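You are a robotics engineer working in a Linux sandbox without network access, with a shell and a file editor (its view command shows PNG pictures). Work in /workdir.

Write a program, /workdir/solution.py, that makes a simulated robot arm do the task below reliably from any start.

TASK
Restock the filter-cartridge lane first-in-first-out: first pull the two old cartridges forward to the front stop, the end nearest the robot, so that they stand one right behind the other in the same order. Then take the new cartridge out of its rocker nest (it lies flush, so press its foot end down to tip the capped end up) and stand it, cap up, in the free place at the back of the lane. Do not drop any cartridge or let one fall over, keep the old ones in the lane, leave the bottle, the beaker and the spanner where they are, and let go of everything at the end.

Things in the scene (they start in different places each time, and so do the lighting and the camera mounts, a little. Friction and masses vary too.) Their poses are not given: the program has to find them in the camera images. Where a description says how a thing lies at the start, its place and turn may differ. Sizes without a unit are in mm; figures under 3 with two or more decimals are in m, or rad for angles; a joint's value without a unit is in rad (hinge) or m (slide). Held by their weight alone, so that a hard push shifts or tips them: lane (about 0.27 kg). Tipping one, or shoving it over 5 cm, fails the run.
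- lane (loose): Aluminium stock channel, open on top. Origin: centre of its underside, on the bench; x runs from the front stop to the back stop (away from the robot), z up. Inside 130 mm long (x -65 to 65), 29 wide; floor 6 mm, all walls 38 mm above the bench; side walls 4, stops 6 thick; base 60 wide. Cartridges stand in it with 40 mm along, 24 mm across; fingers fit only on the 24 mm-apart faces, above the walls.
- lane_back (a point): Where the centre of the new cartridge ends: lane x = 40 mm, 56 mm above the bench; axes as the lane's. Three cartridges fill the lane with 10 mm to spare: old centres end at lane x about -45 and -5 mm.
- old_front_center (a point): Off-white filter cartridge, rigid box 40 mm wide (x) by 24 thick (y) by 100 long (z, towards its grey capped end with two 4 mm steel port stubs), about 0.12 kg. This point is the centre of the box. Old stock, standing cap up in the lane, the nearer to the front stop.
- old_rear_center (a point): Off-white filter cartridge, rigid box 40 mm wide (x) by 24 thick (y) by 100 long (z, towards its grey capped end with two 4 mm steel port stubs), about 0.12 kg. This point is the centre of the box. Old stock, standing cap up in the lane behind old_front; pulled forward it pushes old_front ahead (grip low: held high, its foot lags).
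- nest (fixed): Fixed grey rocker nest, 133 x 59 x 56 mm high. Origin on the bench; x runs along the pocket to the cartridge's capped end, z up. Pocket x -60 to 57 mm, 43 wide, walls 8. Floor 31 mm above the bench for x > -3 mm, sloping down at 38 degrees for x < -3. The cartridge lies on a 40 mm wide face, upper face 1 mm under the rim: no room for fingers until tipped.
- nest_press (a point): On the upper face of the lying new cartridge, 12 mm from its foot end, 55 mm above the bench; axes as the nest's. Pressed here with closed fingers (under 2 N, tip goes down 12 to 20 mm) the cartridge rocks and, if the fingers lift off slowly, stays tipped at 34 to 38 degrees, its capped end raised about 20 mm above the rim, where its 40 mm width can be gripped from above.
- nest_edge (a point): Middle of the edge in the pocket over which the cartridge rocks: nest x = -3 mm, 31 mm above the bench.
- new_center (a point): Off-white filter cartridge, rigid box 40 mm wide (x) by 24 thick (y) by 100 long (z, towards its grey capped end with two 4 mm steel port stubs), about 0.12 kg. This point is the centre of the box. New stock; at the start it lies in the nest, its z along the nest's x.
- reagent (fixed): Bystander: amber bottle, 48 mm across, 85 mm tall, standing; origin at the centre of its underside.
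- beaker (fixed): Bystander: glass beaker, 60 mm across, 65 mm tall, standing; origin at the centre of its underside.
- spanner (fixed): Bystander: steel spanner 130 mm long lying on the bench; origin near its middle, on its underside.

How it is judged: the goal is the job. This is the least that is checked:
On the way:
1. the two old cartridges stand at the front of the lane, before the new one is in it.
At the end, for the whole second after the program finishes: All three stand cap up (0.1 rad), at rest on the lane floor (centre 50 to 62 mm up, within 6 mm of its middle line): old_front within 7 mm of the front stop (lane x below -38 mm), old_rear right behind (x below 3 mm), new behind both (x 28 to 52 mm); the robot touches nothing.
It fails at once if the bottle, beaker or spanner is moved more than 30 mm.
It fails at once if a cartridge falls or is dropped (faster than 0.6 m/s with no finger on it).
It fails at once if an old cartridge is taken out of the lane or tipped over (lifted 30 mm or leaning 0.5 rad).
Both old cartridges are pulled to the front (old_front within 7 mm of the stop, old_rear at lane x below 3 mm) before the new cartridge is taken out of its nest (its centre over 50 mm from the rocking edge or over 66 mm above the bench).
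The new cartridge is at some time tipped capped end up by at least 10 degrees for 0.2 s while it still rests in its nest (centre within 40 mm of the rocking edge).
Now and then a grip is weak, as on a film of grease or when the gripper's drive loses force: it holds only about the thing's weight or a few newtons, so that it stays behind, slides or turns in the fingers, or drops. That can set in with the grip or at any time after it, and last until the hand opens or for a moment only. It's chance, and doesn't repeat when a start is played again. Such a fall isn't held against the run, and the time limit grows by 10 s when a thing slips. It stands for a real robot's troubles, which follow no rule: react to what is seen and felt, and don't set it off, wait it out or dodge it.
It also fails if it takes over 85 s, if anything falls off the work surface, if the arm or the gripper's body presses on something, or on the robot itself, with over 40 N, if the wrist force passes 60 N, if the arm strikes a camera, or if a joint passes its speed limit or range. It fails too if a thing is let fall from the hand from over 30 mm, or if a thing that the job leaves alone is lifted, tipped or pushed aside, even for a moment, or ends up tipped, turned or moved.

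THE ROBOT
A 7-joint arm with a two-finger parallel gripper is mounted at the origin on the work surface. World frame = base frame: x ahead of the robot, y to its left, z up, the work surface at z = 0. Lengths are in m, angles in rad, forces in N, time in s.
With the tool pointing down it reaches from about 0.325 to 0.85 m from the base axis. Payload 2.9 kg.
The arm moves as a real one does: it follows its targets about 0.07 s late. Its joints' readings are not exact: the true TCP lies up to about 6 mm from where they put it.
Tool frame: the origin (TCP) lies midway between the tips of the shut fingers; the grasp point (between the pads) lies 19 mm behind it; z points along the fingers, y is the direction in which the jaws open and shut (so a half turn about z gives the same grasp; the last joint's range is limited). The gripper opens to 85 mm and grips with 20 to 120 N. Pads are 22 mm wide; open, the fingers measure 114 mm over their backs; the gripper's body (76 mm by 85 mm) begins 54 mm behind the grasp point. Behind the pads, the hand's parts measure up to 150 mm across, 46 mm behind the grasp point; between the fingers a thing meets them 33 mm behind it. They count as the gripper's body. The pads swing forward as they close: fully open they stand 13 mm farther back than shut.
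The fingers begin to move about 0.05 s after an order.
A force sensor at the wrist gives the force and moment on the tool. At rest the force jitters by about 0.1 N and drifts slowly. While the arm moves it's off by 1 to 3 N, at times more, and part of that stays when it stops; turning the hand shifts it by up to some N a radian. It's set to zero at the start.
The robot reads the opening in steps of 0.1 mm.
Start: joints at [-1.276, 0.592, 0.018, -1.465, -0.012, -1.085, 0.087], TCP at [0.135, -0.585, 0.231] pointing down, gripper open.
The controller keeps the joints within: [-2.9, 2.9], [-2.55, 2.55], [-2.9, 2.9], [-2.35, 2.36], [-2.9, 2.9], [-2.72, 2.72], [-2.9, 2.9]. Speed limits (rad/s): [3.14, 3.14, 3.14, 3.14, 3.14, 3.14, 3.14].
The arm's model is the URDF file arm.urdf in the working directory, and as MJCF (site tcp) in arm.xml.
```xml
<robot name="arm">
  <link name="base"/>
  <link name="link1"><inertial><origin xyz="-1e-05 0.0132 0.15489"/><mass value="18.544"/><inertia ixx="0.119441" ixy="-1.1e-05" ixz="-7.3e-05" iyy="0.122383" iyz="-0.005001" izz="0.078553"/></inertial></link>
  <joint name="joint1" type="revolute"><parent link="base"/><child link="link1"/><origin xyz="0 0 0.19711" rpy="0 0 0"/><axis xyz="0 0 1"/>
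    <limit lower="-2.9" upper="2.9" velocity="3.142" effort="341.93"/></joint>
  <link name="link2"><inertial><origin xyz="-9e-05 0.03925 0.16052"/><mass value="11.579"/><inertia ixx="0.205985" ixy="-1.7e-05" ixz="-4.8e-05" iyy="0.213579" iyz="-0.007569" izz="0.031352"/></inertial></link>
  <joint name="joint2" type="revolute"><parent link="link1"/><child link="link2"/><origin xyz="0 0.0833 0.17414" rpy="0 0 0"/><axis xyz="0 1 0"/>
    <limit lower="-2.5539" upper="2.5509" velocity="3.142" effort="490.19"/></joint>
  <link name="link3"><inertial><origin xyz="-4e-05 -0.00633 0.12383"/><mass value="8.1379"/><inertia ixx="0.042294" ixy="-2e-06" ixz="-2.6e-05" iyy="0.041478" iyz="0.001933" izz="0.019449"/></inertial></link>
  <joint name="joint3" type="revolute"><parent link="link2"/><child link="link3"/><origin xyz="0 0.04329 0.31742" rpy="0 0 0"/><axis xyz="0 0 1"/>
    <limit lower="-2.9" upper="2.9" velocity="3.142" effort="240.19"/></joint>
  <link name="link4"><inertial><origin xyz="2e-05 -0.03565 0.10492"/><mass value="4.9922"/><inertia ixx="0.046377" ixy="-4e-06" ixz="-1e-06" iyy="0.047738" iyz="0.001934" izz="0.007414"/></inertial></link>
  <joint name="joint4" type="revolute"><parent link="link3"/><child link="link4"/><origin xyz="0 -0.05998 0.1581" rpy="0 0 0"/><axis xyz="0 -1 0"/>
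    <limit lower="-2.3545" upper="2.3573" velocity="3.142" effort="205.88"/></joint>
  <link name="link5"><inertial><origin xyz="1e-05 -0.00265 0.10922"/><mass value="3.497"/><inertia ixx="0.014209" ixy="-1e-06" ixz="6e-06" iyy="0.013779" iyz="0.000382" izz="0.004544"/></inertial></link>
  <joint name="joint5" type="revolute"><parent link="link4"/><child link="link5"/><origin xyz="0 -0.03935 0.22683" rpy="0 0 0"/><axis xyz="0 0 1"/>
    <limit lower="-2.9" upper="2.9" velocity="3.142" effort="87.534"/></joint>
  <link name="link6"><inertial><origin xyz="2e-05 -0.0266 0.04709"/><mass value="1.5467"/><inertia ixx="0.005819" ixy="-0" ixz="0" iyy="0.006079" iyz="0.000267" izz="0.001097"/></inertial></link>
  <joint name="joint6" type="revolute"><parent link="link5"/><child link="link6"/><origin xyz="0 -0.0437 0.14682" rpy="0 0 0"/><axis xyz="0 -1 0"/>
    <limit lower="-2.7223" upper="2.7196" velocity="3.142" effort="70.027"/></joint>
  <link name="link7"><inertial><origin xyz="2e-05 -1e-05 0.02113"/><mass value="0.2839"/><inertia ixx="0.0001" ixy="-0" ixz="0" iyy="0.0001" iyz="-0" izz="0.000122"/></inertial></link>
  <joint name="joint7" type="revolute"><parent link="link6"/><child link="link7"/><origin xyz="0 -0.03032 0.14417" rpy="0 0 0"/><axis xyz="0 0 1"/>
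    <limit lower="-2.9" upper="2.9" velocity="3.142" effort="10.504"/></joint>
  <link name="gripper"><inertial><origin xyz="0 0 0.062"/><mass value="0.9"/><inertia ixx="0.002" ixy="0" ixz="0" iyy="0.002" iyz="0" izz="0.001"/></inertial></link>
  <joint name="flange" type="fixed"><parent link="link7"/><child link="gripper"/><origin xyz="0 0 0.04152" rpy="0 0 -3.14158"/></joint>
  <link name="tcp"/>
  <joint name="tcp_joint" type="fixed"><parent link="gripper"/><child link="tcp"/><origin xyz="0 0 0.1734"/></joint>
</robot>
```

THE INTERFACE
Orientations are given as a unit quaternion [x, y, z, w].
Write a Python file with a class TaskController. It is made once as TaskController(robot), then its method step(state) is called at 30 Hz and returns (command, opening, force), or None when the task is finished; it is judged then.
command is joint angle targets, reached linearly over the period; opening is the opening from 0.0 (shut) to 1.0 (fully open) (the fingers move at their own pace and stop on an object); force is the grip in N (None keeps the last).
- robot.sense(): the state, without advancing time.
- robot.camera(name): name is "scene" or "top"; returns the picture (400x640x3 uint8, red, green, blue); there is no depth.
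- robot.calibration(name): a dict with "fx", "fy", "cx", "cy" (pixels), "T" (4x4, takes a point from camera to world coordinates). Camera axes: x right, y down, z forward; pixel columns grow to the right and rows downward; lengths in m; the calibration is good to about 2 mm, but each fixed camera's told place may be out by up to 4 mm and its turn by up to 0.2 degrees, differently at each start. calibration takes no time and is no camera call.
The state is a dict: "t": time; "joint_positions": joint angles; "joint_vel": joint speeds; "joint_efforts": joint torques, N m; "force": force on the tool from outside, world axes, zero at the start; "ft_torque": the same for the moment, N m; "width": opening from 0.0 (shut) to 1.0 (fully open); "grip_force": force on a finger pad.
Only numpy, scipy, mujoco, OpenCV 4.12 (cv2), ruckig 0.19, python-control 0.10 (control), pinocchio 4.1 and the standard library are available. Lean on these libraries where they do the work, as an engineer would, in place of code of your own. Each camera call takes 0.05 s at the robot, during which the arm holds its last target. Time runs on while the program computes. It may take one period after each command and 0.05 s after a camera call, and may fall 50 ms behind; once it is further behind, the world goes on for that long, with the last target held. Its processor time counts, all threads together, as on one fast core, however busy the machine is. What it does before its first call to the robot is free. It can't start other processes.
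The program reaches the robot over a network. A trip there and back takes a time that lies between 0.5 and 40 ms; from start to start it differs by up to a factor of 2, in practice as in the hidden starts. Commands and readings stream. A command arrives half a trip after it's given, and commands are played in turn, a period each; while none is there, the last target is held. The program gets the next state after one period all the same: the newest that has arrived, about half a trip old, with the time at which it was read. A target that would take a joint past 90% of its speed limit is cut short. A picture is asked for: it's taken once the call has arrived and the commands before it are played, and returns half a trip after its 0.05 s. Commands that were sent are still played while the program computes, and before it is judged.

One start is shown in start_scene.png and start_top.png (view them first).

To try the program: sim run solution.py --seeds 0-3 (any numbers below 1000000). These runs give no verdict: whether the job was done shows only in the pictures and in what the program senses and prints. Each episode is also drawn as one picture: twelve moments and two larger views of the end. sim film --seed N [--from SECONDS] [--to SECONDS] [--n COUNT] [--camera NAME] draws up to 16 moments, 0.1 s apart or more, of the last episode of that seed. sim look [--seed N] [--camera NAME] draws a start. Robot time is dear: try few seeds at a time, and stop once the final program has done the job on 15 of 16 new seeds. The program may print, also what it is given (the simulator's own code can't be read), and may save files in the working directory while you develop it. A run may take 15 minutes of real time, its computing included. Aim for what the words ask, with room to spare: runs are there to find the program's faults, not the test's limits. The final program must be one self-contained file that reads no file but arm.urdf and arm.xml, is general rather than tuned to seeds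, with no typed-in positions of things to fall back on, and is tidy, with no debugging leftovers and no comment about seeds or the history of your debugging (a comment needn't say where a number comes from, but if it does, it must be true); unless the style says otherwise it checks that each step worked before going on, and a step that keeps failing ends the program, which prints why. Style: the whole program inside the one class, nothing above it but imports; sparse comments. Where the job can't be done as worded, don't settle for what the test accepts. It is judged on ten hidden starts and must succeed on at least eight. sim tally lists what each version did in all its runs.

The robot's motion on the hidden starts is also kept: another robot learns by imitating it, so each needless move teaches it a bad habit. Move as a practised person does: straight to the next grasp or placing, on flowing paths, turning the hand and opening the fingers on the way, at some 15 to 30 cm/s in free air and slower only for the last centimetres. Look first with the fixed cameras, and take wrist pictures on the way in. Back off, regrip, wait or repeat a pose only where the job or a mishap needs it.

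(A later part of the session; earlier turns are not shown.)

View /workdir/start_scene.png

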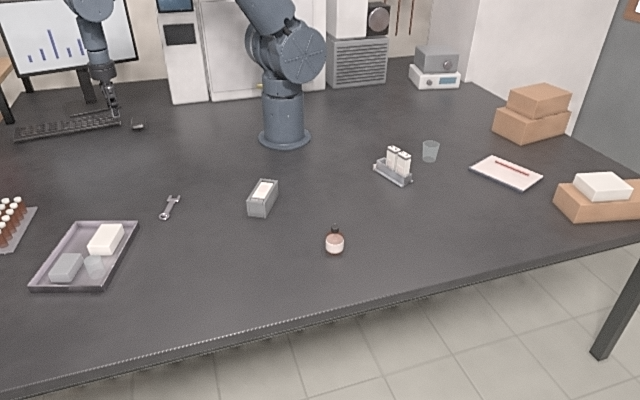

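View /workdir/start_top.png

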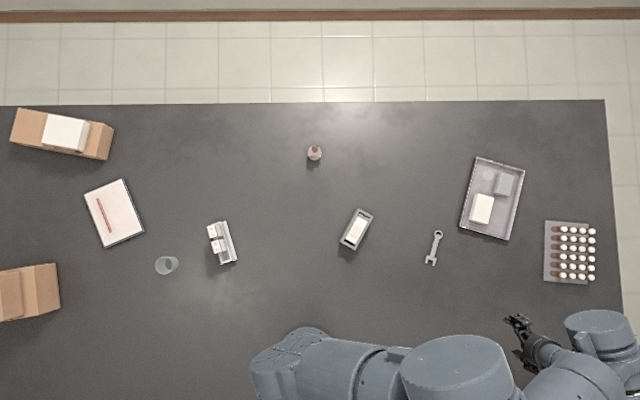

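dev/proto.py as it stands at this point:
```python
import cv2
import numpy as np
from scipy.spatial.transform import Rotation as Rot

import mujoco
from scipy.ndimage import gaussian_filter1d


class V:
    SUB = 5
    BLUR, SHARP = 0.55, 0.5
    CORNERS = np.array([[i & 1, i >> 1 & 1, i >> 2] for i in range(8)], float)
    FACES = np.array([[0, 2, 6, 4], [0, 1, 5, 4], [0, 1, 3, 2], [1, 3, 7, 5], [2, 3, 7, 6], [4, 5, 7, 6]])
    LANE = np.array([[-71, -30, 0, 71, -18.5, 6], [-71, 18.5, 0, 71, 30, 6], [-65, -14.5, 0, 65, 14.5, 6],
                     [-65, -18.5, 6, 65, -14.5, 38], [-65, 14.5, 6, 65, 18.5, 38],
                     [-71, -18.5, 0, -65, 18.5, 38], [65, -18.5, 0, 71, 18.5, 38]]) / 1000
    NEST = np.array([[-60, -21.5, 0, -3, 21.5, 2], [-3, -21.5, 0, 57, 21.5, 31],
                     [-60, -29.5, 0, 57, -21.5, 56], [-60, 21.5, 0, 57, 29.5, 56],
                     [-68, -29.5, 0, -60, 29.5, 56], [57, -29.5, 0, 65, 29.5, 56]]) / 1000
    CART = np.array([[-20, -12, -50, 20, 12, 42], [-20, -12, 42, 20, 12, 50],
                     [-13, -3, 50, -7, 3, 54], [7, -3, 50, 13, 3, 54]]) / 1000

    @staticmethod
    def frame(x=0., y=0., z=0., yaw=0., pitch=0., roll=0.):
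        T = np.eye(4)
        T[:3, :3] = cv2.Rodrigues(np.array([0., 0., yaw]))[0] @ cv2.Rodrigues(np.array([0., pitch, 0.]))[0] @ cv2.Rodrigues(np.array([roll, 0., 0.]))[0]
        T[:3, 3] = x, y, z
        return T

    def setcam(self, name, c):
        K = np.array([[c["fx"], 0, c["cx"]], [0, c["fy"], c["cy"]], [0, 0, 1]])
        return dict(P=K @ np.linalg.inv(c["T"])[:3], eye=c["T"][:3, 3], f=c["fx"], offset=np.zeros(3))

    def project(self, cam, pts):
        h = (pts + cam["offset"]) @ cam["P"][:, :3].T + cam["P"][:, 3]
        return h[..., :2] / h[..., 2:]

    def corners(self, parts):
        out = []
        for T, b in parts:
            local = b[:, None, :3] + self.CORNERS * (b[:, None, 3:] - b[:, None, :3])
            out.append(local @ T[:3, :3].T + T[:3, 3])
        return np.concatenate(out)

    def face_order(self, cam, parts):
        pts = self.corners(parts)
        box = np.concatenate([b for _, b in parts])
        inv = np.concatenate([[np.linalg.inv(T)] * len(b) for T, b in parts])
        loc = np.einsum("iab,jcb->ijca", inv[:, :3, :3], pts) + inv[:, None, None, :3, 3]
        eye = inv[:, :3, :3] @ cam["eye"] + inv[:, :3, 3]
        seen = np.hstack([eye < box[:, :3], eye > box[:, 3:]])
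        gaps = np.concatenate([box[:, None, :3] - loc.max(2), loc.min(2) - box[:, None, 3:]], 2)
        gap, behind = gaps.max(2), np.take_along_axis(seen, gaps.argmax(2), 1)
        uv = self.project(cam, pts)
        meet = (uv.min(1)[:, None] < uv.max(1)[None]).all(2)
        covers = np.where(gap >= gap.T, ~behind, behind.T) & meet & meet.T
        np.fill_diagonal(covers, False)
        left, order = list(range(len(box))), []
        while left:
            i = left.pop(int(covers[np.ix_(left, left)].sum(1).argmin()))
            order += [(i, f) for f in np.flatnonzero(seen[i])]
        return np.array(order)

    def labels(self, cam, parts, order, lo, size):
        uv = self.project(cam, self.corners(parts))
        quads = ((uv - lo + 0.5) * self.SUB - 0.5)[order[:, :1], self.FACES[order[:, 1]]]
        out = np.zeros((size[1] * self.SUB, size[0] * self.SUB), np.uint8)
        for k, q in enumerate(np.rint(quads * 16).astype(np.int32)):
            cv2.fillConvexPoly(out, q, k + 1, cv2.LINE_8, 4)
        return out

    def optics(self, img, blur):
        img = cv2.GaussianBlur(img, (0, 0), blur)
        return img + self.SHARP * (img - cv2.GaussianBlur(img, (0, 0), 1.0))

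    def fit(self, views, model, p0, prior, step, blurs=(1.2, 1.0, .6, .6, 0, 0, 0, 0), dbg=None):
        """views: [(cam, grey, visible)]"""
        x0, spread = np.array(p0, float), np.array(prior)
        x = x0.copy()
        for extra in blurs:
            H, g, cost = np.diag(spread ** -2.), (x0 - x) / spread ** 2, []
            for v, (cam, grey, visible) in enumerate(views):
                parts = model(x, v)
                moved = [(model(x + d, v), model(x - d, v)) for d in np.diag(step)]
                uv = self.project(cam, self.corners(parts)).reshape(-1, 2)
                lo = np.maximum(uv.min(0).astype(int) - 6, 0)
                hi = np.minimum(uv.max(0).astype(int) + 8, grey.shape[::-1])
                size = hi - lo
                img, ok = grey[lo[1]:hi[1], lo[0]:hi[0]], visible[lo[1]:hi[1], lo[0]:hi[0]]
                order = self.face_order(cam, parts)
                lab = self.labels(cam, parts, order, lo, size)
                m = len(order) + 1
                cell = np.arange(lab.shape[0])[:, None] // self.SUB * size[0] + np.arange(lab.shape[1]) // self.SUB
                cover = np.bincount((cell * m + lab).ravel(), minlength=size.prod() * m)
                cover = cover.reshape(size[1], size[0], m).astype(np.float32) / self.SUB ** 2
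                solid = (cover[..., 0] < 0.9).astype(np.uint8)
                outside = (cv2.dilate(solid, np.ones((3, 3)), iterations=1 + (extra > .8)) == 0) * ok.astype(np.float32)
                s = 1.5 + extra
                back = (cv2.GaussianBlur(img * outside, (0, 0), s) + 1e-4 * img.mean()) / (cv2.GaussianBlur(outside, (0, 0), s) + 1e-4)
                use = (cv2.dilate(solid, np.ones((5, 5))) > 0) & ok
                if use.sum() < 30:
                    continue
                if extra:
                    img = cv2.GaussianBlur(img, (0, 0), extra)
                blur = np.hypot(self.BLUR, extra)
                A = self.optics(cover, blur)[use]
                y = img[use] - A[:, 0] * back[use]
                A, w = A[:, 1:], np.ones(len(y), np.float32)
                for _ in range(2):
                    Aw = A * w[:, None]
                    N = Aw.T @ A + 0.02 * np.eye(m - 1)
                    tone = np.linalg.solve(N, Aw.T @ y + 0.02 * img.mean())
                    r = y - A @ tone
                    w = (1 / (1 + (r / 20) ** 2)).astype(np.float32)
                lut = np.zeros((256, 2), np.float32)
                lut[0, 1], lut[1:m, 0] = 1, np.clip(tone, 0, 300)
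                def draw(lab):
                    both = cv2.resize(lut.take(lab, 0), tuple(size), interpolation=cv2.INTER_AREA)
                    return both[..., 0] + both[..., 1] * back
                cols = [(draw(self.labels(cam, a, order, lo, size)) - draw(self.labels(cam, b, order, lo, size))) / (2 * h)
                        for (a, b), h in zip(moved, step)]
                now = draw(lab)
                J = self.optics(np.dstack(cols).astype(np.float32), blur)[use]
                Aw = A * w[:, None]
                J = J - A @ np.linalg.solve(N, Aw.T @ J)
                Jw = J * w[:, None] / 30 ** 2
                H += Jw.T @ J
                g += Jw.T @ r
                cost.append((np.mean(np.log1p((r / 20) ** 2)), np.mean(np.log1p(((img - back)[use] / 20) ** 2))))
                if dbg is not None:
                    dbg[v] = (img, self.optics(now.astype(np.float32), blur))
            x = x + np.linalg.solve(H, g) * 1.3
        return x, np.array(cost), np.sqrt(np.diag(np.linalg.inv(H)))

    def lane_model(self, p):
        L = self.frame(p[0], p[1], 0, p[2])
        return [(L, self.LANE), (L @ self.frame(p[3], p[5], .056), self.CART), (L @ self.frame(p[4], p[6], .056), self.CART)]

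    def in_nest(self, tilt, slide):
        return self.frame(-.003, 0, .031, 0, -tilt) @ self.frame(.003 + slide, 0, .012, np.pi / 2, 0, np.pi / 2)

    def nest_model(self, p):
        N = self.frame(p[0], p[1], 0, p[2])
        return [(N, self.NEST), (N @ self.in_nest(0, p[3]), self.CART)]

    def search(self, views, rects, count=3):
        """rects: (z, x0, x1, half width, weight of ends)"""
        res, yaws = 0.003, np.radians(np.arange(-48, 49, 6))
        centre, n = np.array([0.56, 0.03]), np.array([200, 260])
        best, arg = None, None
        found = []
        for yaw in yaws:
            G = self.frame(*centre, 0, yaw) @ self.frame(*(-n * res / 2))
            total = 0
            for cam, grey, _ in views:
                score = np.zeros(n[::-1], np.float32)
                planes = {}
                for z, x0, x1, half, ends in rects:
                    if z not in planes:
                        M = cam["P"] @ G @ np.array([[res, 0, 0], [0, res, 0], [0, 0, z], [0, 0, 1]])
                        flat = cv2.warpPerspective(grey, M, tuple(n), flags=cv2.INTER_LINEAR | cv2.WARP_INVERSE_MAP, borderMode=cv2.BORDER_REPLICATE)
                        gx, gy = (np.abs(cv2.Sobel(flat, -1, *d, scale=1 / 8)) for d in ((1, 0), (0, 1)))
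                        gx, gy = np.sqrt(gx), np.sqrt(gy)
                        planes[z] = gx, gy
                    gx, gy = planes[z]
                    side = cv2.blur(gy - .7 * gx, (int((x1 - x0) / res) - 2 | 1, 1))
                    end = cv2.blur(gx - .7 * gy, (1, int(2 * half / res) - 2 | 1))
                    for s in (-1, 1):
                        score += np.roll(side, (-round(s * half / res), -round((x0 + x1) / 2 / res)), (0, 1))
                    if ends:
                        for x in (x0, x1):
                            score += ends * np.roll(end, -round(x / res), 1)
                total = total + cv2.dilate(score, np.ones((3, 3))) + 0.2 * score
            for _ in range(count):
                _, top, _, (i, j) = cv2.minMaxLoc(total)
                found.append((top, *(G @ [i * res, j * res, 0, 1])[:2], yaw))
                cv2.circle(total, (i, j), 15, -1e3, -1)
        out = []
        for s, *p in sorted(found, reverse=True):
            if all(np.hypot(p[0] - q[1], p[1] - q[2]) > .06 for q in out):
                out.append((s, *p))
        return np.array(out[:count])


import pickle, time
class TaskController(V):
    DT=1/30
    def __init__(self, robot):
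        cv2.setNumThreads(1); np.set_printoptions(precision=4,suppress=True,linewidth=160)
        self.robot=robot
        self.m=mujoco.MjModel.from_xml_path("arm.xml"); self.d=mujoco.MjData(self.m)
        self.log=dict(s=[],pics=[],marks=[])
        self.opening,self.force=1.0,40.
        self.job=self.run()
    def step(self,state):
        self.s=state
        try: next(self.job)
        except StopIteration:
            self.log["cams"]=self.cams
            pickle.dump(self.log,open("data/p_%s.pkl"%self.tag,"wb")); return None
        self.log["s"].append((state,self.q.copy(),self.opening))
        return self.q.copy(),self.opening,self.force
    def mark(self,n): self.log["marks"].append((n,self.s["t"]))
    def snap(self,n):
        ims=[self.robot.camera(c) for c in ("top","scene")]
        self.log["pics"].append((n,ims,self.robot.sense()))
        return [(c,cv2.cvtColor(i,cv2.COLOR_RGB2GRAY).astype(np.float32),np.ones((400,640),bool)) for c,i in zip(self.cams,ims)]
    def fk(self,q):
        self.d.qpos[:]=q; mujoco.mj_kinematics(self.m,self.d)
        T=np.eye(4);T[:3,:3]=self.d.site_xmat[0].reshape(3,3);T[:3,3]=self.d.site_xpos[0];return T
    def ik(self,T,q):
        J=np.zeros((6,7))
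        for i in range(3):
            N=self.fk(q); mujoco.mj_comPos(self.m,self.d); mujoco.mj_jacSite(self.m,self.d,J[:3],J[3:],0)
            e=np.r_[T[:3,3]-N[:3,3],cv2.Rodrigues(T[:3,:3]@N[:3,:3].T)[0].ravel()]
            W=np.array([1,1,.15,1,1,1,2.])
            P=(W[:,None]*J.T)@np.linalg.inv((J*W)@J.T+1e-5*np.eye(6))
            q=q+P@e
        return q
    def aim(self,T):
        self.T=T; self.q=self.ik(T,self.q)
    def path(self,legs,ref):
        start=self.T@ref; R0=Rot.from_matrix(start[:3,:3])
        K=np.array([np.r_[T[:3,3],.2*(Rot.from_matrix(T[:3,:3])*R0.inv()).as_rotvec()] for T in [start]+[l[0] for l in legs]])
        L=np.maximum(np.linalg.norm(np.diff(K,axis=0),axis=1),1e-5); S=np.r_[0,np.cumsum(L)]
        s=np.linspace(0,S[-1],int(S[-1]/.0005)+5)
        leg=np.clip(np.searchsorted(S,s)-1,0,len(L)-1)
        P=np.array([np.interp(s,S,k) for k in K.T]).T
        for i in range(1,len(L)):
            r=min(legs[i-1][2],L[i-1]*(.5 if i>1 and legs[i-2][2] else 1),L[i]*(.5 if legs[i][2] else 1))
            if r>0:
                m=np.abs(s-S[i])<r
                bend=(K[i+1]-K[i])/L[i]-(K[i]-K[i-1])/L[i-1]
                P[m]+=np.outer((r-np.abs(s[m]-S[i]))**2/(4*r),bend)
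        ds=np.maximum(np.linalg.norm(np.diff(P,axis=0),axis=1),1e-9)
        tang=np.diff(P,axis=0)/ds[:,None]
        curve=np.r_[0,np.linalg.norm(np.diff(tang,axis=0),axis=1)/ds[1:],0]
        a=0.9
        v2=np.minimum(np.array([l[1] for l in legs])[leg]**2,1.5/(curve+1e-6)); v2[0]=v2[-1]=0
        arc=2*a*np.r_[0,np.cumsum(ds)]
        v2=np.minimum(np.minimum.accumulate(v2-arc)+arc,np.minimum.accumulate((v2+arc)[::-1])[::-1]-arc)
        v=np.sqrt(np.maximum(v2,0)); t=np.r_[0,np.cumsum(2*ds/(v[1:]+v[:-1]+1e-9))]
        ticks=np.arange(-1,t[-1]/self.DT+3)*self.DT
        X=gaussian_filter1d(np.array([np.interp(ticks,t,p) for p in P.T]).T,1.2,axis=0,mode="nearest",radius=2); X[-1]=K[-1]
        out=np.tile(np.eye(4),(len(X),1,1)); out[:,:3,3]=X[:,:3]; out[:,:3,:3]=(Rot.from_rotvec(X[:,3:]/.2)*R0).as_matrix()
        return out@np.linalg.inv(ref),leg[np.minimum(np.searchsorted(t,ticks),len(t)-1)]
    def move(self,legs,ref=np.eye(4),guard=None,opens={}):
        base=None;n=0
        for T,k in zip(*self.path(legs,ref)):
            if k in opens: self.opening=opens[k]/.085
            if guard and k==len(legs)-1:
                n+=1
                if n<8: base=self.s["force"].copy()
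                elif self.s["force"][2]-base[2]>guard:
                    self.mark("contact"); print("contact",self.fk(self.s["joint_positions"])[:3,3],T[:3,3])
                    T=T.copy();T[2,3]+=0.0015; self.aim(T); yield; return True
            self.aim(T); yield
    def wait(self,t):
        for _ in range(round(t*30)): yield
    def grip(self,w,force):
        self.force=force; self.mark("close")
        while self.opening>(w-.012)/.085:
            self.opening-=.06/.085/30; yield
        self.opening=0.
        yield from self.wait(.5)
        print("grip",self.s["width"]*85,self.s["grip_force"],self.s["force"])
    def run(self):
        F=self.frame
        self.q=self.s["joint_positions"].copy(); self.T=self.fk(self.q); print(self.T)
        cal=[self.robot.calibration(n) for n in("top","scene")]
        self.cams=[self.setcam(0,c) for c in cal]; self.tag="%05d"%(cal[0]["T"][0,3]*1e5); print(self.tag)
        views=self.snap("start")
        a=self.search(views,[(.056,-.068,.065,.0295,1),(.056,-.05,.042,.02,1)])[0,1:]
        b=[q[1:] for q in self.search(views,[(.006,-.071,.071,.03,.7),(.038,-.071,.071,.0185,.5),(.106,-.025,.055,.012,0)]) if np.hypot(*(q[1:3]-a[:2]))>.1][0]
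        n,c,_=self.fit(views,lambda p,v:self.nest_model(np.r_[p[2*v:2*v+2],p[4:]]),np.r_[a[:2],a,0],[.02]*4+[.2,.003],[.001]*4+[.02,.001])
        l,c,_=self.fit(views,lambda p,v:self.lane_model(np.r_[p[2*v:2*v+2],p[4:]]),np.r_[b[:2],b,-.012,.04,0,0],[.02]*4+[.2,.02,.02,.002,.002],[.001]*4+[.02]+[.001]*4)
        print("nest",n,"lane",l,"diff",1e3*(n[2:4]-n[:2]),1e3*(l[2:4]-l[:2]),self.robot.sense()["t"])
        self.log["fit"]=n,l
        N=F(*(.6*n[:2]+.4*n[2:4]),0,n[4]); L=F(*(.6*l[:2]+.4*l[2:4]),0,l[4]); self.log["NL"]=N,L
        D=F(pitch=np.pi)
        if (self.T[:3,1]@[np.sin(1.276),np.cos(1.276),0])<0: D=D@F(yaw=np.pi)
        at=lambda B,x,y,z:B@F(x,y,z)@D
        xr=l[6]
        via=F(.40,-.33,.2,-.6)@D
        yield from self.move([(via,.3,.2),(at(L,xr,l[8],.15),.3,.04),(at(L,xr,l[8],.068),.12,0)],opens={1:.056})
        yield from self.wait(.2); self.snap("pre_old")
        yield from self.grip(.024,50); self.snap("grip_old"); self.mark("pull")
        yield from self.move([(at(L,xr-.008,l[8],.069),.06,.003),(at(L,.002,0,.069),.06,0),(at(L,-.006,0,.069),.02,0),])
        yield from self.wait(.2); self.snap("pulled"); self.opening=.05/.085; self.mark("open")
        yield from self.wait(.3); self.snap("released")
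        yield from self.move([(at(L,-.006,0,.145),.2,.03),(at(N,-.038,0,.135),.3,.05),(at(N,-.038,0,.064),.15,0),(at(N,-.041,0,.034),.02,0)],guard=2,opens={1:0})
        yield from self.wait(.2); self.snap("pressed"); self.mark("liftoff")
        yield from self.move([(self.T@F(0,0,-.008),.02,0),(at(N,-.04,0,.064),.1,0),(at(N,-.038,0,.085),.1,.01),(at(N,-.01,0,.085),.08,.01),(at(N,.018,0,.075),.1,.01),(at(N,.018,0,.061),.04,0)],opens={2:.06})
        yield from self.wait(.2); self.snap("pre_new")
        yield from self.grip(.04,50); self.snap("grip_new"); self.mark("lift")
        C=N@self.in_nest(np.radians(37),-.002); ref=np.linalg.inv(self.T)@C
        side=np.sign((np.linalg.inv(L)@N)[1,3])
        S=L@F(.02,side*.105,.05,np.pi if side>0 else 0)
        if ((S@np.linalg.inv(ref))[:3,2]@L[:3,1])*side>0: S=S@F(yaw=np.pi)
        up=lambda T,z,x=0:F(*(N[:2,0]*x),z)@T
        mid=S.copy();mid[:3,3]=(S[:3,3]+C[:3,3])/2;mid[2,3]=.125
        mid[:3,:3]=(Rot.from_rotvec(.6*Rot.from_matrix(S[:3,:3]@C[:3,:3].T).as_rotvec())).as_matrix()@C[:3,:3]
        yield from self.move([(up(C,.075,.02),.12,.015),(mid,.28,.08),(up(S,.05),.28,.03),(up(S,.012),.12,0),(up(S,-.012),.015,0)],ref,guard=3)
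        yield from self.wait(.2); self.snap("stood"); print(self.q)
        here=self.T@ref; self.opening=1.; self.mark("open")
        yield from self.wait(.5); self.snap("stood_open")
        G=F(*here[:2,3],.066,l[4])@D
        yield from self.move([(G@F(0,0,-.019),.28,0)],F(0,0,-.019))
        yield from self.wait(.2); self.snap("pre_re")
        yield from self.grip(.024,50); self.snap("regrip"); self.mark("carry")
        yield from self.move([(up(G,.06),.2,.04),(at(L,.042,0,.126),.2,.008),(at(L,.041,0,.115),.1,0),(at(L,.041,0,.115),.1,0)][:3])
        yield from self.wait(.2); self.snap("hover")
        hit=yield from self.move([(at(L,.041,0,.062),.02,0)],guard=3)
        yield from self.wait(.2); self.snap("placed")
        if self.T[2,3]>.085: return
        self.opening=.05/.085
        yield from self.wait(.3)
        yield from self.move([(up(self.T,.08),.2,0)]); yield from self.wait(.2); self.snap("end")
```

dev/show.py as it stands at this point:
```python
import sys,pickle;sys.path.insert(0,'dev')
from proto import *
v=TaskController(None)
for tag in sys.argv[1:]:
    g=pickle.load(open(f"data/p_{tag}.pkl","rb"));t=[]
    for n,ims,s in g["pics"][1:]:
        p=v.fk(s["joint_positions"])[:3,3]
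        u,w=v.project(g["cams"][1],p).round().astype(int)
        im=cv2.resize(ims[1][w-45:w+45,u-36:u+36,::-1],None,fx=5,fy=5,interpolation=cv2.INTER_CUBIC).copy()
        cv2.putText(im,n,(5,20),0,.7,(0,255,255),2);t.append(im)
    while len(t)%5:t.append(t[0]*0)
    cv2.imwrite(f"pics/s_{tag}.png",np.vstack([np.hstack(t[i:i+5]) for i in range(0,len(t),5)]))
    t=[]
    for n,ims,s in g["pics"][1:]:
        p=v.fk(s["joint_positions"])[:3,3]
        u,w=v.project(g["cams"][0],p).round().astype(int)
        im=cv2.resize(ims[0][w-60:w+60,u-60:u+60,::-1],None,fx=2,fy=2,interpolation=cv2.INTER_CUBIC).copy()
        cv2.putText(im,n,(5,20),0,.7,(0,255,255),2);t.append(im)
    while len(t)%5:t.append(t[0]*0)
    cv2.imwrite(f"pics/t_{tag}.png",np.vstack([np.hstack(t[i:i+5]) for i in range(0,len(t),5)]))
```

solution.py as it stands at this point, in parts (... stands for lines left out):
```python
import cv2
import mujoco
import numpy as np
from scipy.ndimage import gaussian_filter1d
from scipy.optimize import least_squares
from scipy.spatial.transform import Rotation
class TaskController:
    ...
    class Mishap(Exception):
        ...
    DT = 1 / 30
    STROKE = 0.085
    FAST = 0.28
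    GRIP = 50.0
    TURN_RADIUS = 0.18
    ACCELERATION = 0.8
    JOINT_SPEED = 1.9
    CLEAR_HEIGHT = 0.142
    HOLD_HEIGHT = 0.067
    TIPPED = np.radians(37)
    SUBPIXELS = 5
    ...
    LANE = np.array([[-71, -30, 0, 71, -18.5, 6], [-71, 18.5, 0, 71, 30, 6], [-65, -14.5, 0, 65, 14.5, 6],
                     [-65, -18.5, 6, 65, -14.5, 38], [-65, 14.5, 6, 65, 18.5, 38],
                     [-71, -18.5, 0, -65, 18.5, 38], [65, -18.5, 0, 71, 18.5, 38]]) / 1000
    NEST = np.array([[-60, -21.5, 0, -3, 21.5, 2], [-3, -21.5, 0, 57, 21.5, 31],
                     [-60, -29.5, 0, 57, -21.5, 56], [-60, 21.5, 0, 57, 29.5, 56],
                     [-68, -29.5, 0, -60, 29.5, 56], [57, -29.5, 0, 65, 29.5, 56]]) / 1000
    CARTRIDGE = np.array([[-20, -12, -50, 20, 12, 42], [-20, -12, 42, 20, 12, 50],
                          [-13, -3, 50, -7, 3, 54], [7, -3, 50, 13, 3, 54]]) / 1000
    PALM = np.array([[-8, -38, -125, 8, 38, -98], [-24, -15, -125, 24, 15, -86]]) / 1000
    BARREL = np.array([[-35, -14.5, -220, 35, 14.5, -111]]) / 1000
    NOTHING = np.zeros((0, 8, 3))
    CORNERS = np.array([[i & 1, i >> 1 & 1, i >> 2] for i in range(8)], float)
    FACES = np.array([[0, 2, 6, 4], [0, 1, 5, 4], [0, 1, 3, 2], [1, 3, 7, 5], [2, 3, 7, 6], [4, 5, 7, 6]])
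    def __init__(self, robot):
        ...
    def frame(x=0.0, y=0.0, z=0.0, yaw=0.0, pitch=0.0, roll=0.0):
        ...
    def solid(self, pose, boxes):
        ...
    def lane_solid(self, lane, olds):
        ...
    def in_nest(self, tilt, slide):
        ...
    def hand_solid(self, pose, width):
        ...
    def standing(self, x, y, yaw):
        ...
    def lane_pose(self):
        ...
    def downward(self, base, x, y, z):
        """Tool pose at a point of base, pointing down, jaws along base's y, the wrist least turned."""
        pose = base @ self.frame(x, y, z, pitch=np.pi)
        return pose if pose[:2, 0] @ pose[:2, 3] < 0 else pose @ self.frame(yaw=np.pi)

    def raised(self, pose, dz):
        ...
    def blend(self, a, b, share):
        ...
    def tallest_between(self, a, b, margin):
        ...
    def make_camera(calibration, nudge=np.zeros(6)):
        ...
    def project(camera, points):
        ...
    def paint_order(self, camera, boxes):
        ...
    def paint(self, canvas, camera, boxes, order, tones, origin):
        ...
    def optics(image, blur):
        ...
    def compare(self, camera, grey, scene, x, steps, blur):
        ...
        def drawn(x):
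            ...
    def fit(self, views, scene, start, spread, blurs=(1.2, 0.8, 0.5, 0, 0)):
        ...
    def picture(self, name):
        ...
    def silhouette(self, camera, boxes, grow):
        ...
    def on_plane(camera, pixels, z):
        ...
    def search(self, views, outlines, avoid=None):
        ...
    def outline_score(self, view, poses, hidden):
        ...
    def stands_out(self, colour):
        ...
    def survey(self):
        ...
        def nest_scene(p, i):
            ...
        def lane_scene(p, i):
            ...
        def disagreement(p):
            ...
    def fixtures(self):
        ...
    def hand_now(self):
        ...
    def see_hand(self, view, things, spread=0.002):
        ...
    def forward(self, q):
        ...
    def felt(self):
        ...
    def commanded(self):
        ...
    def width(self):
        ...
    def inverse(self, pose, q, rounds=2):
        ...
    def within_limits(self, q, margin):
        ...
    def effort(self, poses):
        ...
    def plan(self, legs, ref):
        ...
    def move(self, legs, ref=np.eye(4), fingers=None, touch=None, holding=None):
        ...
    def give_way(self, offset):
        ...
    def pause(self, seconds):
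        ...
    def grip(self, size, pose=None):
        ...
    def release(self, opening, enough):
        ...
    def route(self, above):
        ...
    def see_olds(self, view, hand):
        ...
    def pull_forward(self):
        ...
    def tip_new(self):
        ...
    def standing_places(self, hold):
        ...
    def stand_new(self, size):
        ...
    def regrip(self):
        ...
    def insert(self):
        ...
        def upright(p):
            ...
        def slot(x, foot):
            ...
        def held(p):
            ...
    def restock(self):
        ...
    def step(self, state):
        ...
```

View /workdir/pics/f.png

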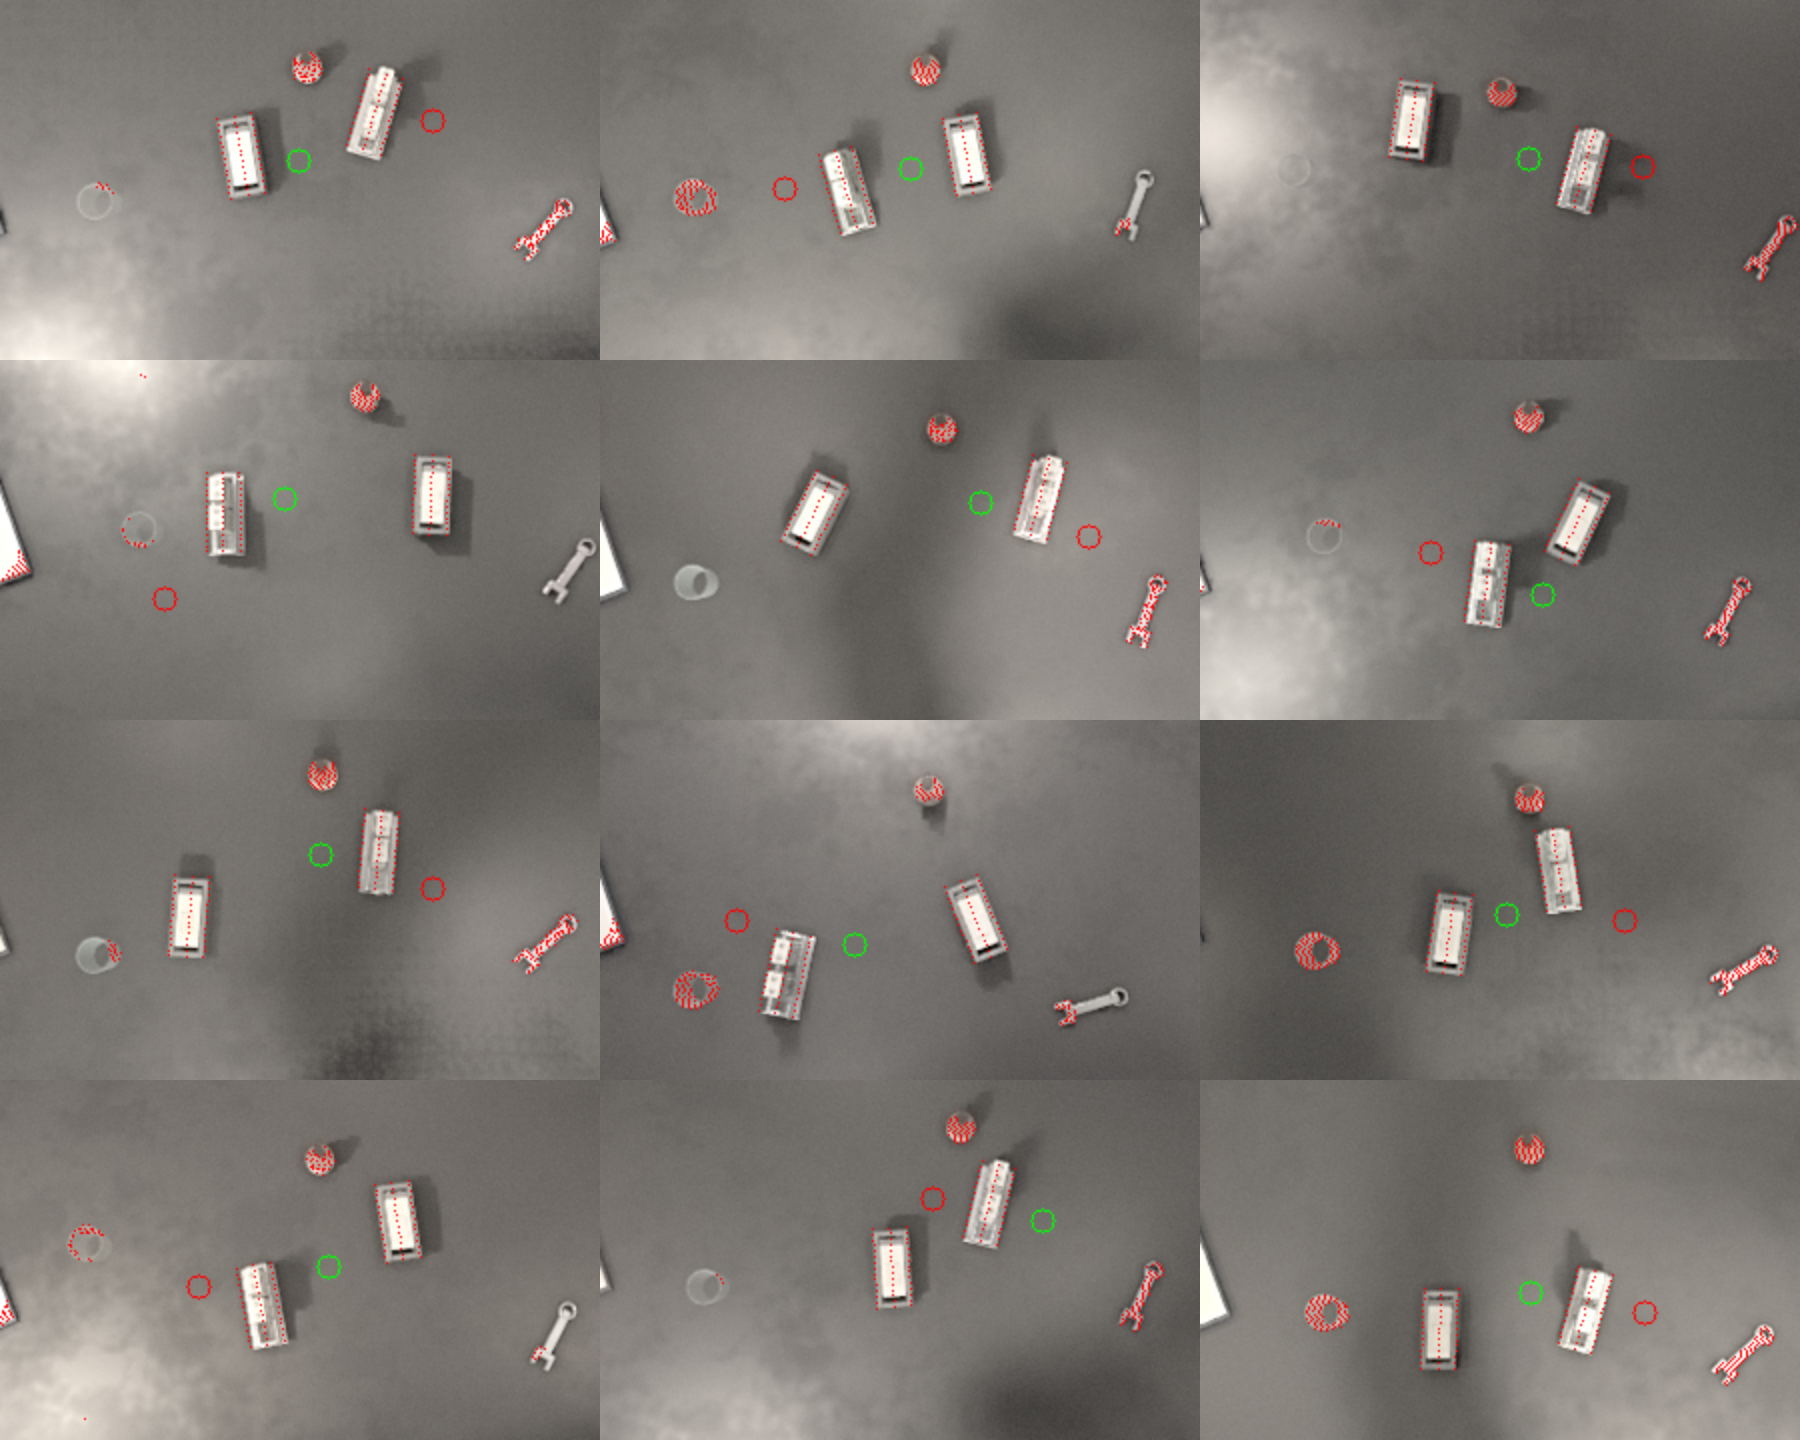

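```bash
cd /workdir; sed -i 's/pose\[:2, 0\] @ pose\[:2, 3\] < 0/pose[:2, 0] @ pose[:2, 3] > 0/' solution.py
cat > dev/wrap.py <<'E'
import numpy as np, pickle, traceback, copy
ns={}
exec(open("solution.py").read(),ns)
Base=ns["TaskController"]
class TaskController(Base):
    def __init__(s,robot):
        np.set_printoptions(precision=3,suppress=True,linewidth=200)
        super().__init__(robot); s.log=dict(s=[],pics=[],marks=[]); s.tag=None
    def picture(s,name):
        v=super().picture(name)
        import sys
        who=sys._getframe(1).f_code.co_name
        s.log["pics"].append((who,name,s.colour,s.state,{k:copy.deepcopy(getattr(s,k,None)) for k in("bias","lane","olds","nest","new","cameras","q")}))
        s.log["marks"].append((who,s.state["t"]))
        return v
    def meddle(s,out): return out
    def step(s,state):
        if s.tag is None:
            s.cal={n:s.robot.calibration(n) for n in("top","scene")}
            s.tag="%05d"%(s.cal["top"]["T"][0,3]*1e5); print("tag",s.tag)
        try: out=super().step(state)
        except Exception: print(traceback.format_exc()); out=None
        if out is None:
            s.log["cal"]=s.cal; s.log["cams"]=s.cameras
            pickle.dump(s.log,open("data/p_%s.pkl"%s.tag,"wb")); return None
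        out=s.meddle(out)
        s.log["s"].append((state,out[0].copy(),out[1]))
        return out
E
cat > dev/show.py <<'E'
import sys,pickle;sys.path.insert(0,'.')
from solution import *
v=TaskController(None);rows=[]
for tag in sys.argv[1:]:
    g=pickle.load(open(f"data/p_{tag}.pkl","rb"));t=[]
    for who,n,im,s,b in g["pics"][2:]:
        p=v.forward(s["joint_positions"])[:3,3]
        if who in("find_new",): p=np.r_[(b["lane"][:2]+b["nest"][:2,3])/2,.04]
        u,w=v.project(g["cams"][n],p).round().astype(int)
        k=2 if who=="find_new" else 1
        im=cv2.resize(cv2.getRectSubPix(im[:,:,::-1].copy(),(72*k,90*k),(int(u),int(w))),(216,270),interpolation=cv2.INTER_CUBIC)
        cv2.putText(im,f"{who} {s['t']:.1f}",(5,15),0,.5,(0,255,255),1);t.append(im)
    cv2.putText(t[0],tag,(5,260),0,.5,(0,255,255),1)
    while len(t)%8:t.append(t[0]*0)
    rows+=[np.hstack(t[i:i+8]) for i in range(0,len(t),8)]
cv2.imwrite("pics/s.png",np.vstack(rows))
E
sed -i "s/sys.path.insert(0,'dev')/sys.path.insert(0,'.')/; s/from proto import/from solution import/; s/v\.fk/v.forward/g" dev/plot.py
sim run dev/wrap.py --seeds 0-3
```

```text
seed 0: ran (24.26 s, 0.69 s of it while the program computed)
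  peaks (forces smoothed over 0.04 s; joint_speed as a share of its limit): {'wrist_N': 16.98, 'joint_speed': 0.6}
  printed:
    tag 44207
    DBG survey [ 0.586  0.153  0.571  0.158  0.174 -0.001] [ 0.662 -0.078  0.65  -0.077 -0.295 -0.022 -0.     0.     0.044  0.     0.   ] 0.13721170157114126 0.2913494014265531 [-15.317   4.971] [-11.683   1.812]
    DBG hand [ 3.128 -0.314  0.492] 0.34587985306831054
    DBG grip 0.0232903981264637 50.06961286067963 [-0.95  -0.465 -0.917] 4.6833
    DBG olds [ 660.405  -78.845 -295.054] [-45.309   0.44    0.     -3.961   1.499   0.   ] 0.3754289110578235
    DBG hand [2.333 3.409 2.395] 0.3453049513745922
    DBG olds [ 660.006  -78.736 -295.054] [-45.824   0.222   0.     -3.377   1.585   0.   ] 0.3293830195349092
    DBG press False [-0.042 -0.     0.041]
    DBG grip 0.03855854800936768 46.321815848350525 [-1.471  1.585  3.895] 12.0583
    DBG place [-0.12  0.1   0.05]
    DBG stood True [0.573 0.051 0.054]
    DBG hand [2.12  4.128 1.095] 0.47922764958026454
    DBG new [ 1.576 -0.773] 0.05231426148193795 0.3642073590718402
    DBG grip 0.023161007025761123 49.368388652801514 [-0.578  0.886  3.692] 18.2
    DBG regrip [1.578 2.186 0.28 ] -0.0031066917459471348 -0.0019600041476549304 0.3533058232595694
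    DBG hover [-1.035 -1.878 -0.567] [ 0.516 -0.036  0.   ] 0.38258452179311264 [ 0.044 -0.001  0.101]
    DBG placed True 0.005803847606239365
    DBG end [ 661.149  -78.524 -295.054  -47.724    0.311    0.      -6.344   -0.998    0.      42.975    0.748    0.   ] 0.3616528687339792
seed 1: ran (7.08 s, 0.38 s of it while the program computed)
  peaks (forces smoothed over 0.04 s; joint_speed as a share of its limit): {'wrist_N': 25.12, 'joint_speed': 0.18}
  printed:
    tag 42704
    DBG survey [ 0.586 -0.052  0.594 -0.059  0.152 -0.001] [ 0.528  0.161  0.537  0.154  0.271 -0.009 -0.001  0.     0.036 -0.001  0.   ] 0.15444529375962188 0.42162775631304383 [ 7.866 -7.518] [ 8.69  -7.893]
    DBG hand [-4.742  7.601 -0.768] 0.6610543990957914
    DBG grip 0.0232903981264637 51.10909938812256 [ 1.794 -0.115  0.265] 5.1917
    Stopped: the hand ran into something
seed 2: ran (21.57 s, 0.57 s of it while the program computed)
  peaks (forces smoothed over 0.04 s; joint_speed as a share of its limit): {'wrist_N': 25.41, 'joint_speed': 0.6}
  printed:
    tag 43672
    DBG survey [ 0.647  0.212  0.642  0.214 -0.103 -0.001] [ 0.566 -0.094  0.564 -0.093 -0.247 -0.013 -0.     0.     0.042 -0.001  0.   ] 0.14912445965497778 0.29987898441776284 [-4.867  2.115] [-1.51  1.27]
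    DBG hand [ 0.128  2.056 -2.948] 0.518747265673051
    DBG grip 0.0232903981264637 49.47354555130005 [ 0.235 -1.046  0.159] 4.3917
    DBG olds [ 564.625  -93.039 -247.326] [-46.808   1.299   0.     -5.018   1.91    0.   ] 0.5521004813457288
    DBG hand [-0.578  6.003 -1.471] 0.5029276935535988
    DBG olds [ 564.776  -93.299 -247.326] [-47.923   2.013   0.     -5.03    2.048   0.   ] 0.39499417401766057
    DBG press True [-0.043  0.     0.041]
    DBG grip 0.03842915690866511 40.10896325111389 [1.622 0.885 3.072] 11.8833
    DBG place [-0.01  0.1   0.05]
    DBG stood True [0.578 0.005 0.056]
    DBG hand [ 0.139  4.776 -2.769] 0.8216708565189187
    DBG new [ 2.61  -0.361] 0.03593641493641406 0.7300467531525828
    DBG grip 0.023161007025761123 49.14321720600128 [ 0.325  0.507 -0.028] 17.9167
    DBG regrip [-1.805  4.329 -3.273] -0.0012549106262435264 0.00025130370239565317 0.5714217922322956
    DBG hover [-0.733 -1.282  2.535] [-0.109 -0.113  0.   ] 0.47525691653257096 [0.044 0.    0.096]
    DBG placed True 0.036372095698088344
    Stopped: the cartridge met the lane's rim
seed 3: ran (7.3 s, 0.39 s of it while the program computed)
  peaks (forces smoothed over 0.04 s; joint_speed as a share of its limit): {'wrist_N': 18.39, 'joint_speed': 0.18}
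  printed:
    tag 44998
    DBG survey [ 0.606 -0.15   0.608 -0.148 -0.028 -0.001] [ 0.567  0.218  0.571  0.216  0.051 -0.014  0.001  0.     0.035 -0.     0.   ] 0.1489119510104 0.2972810514319355 [1.863 1.748] [ 4.386 -1.988]
    DBG hand [-4.225  3.104 -0.573] 0.6678221953035841
    DBG grip 0.0232903981264637 49.47180390357971 [-2.637 -1.035 -0.767] 5.4
    Stopped: the hand ran into something
seed 0 drawn, picture: /workdir/pics/film_20_0.png
seed 1 drawn, picture: /workdir/pics/film_20_1.png
seed 2 drawn, picture: /workdir/pics/film_20_2.png
seed 3 drawn, picture: /workdir/pics/film_20_3.png
4 run
```

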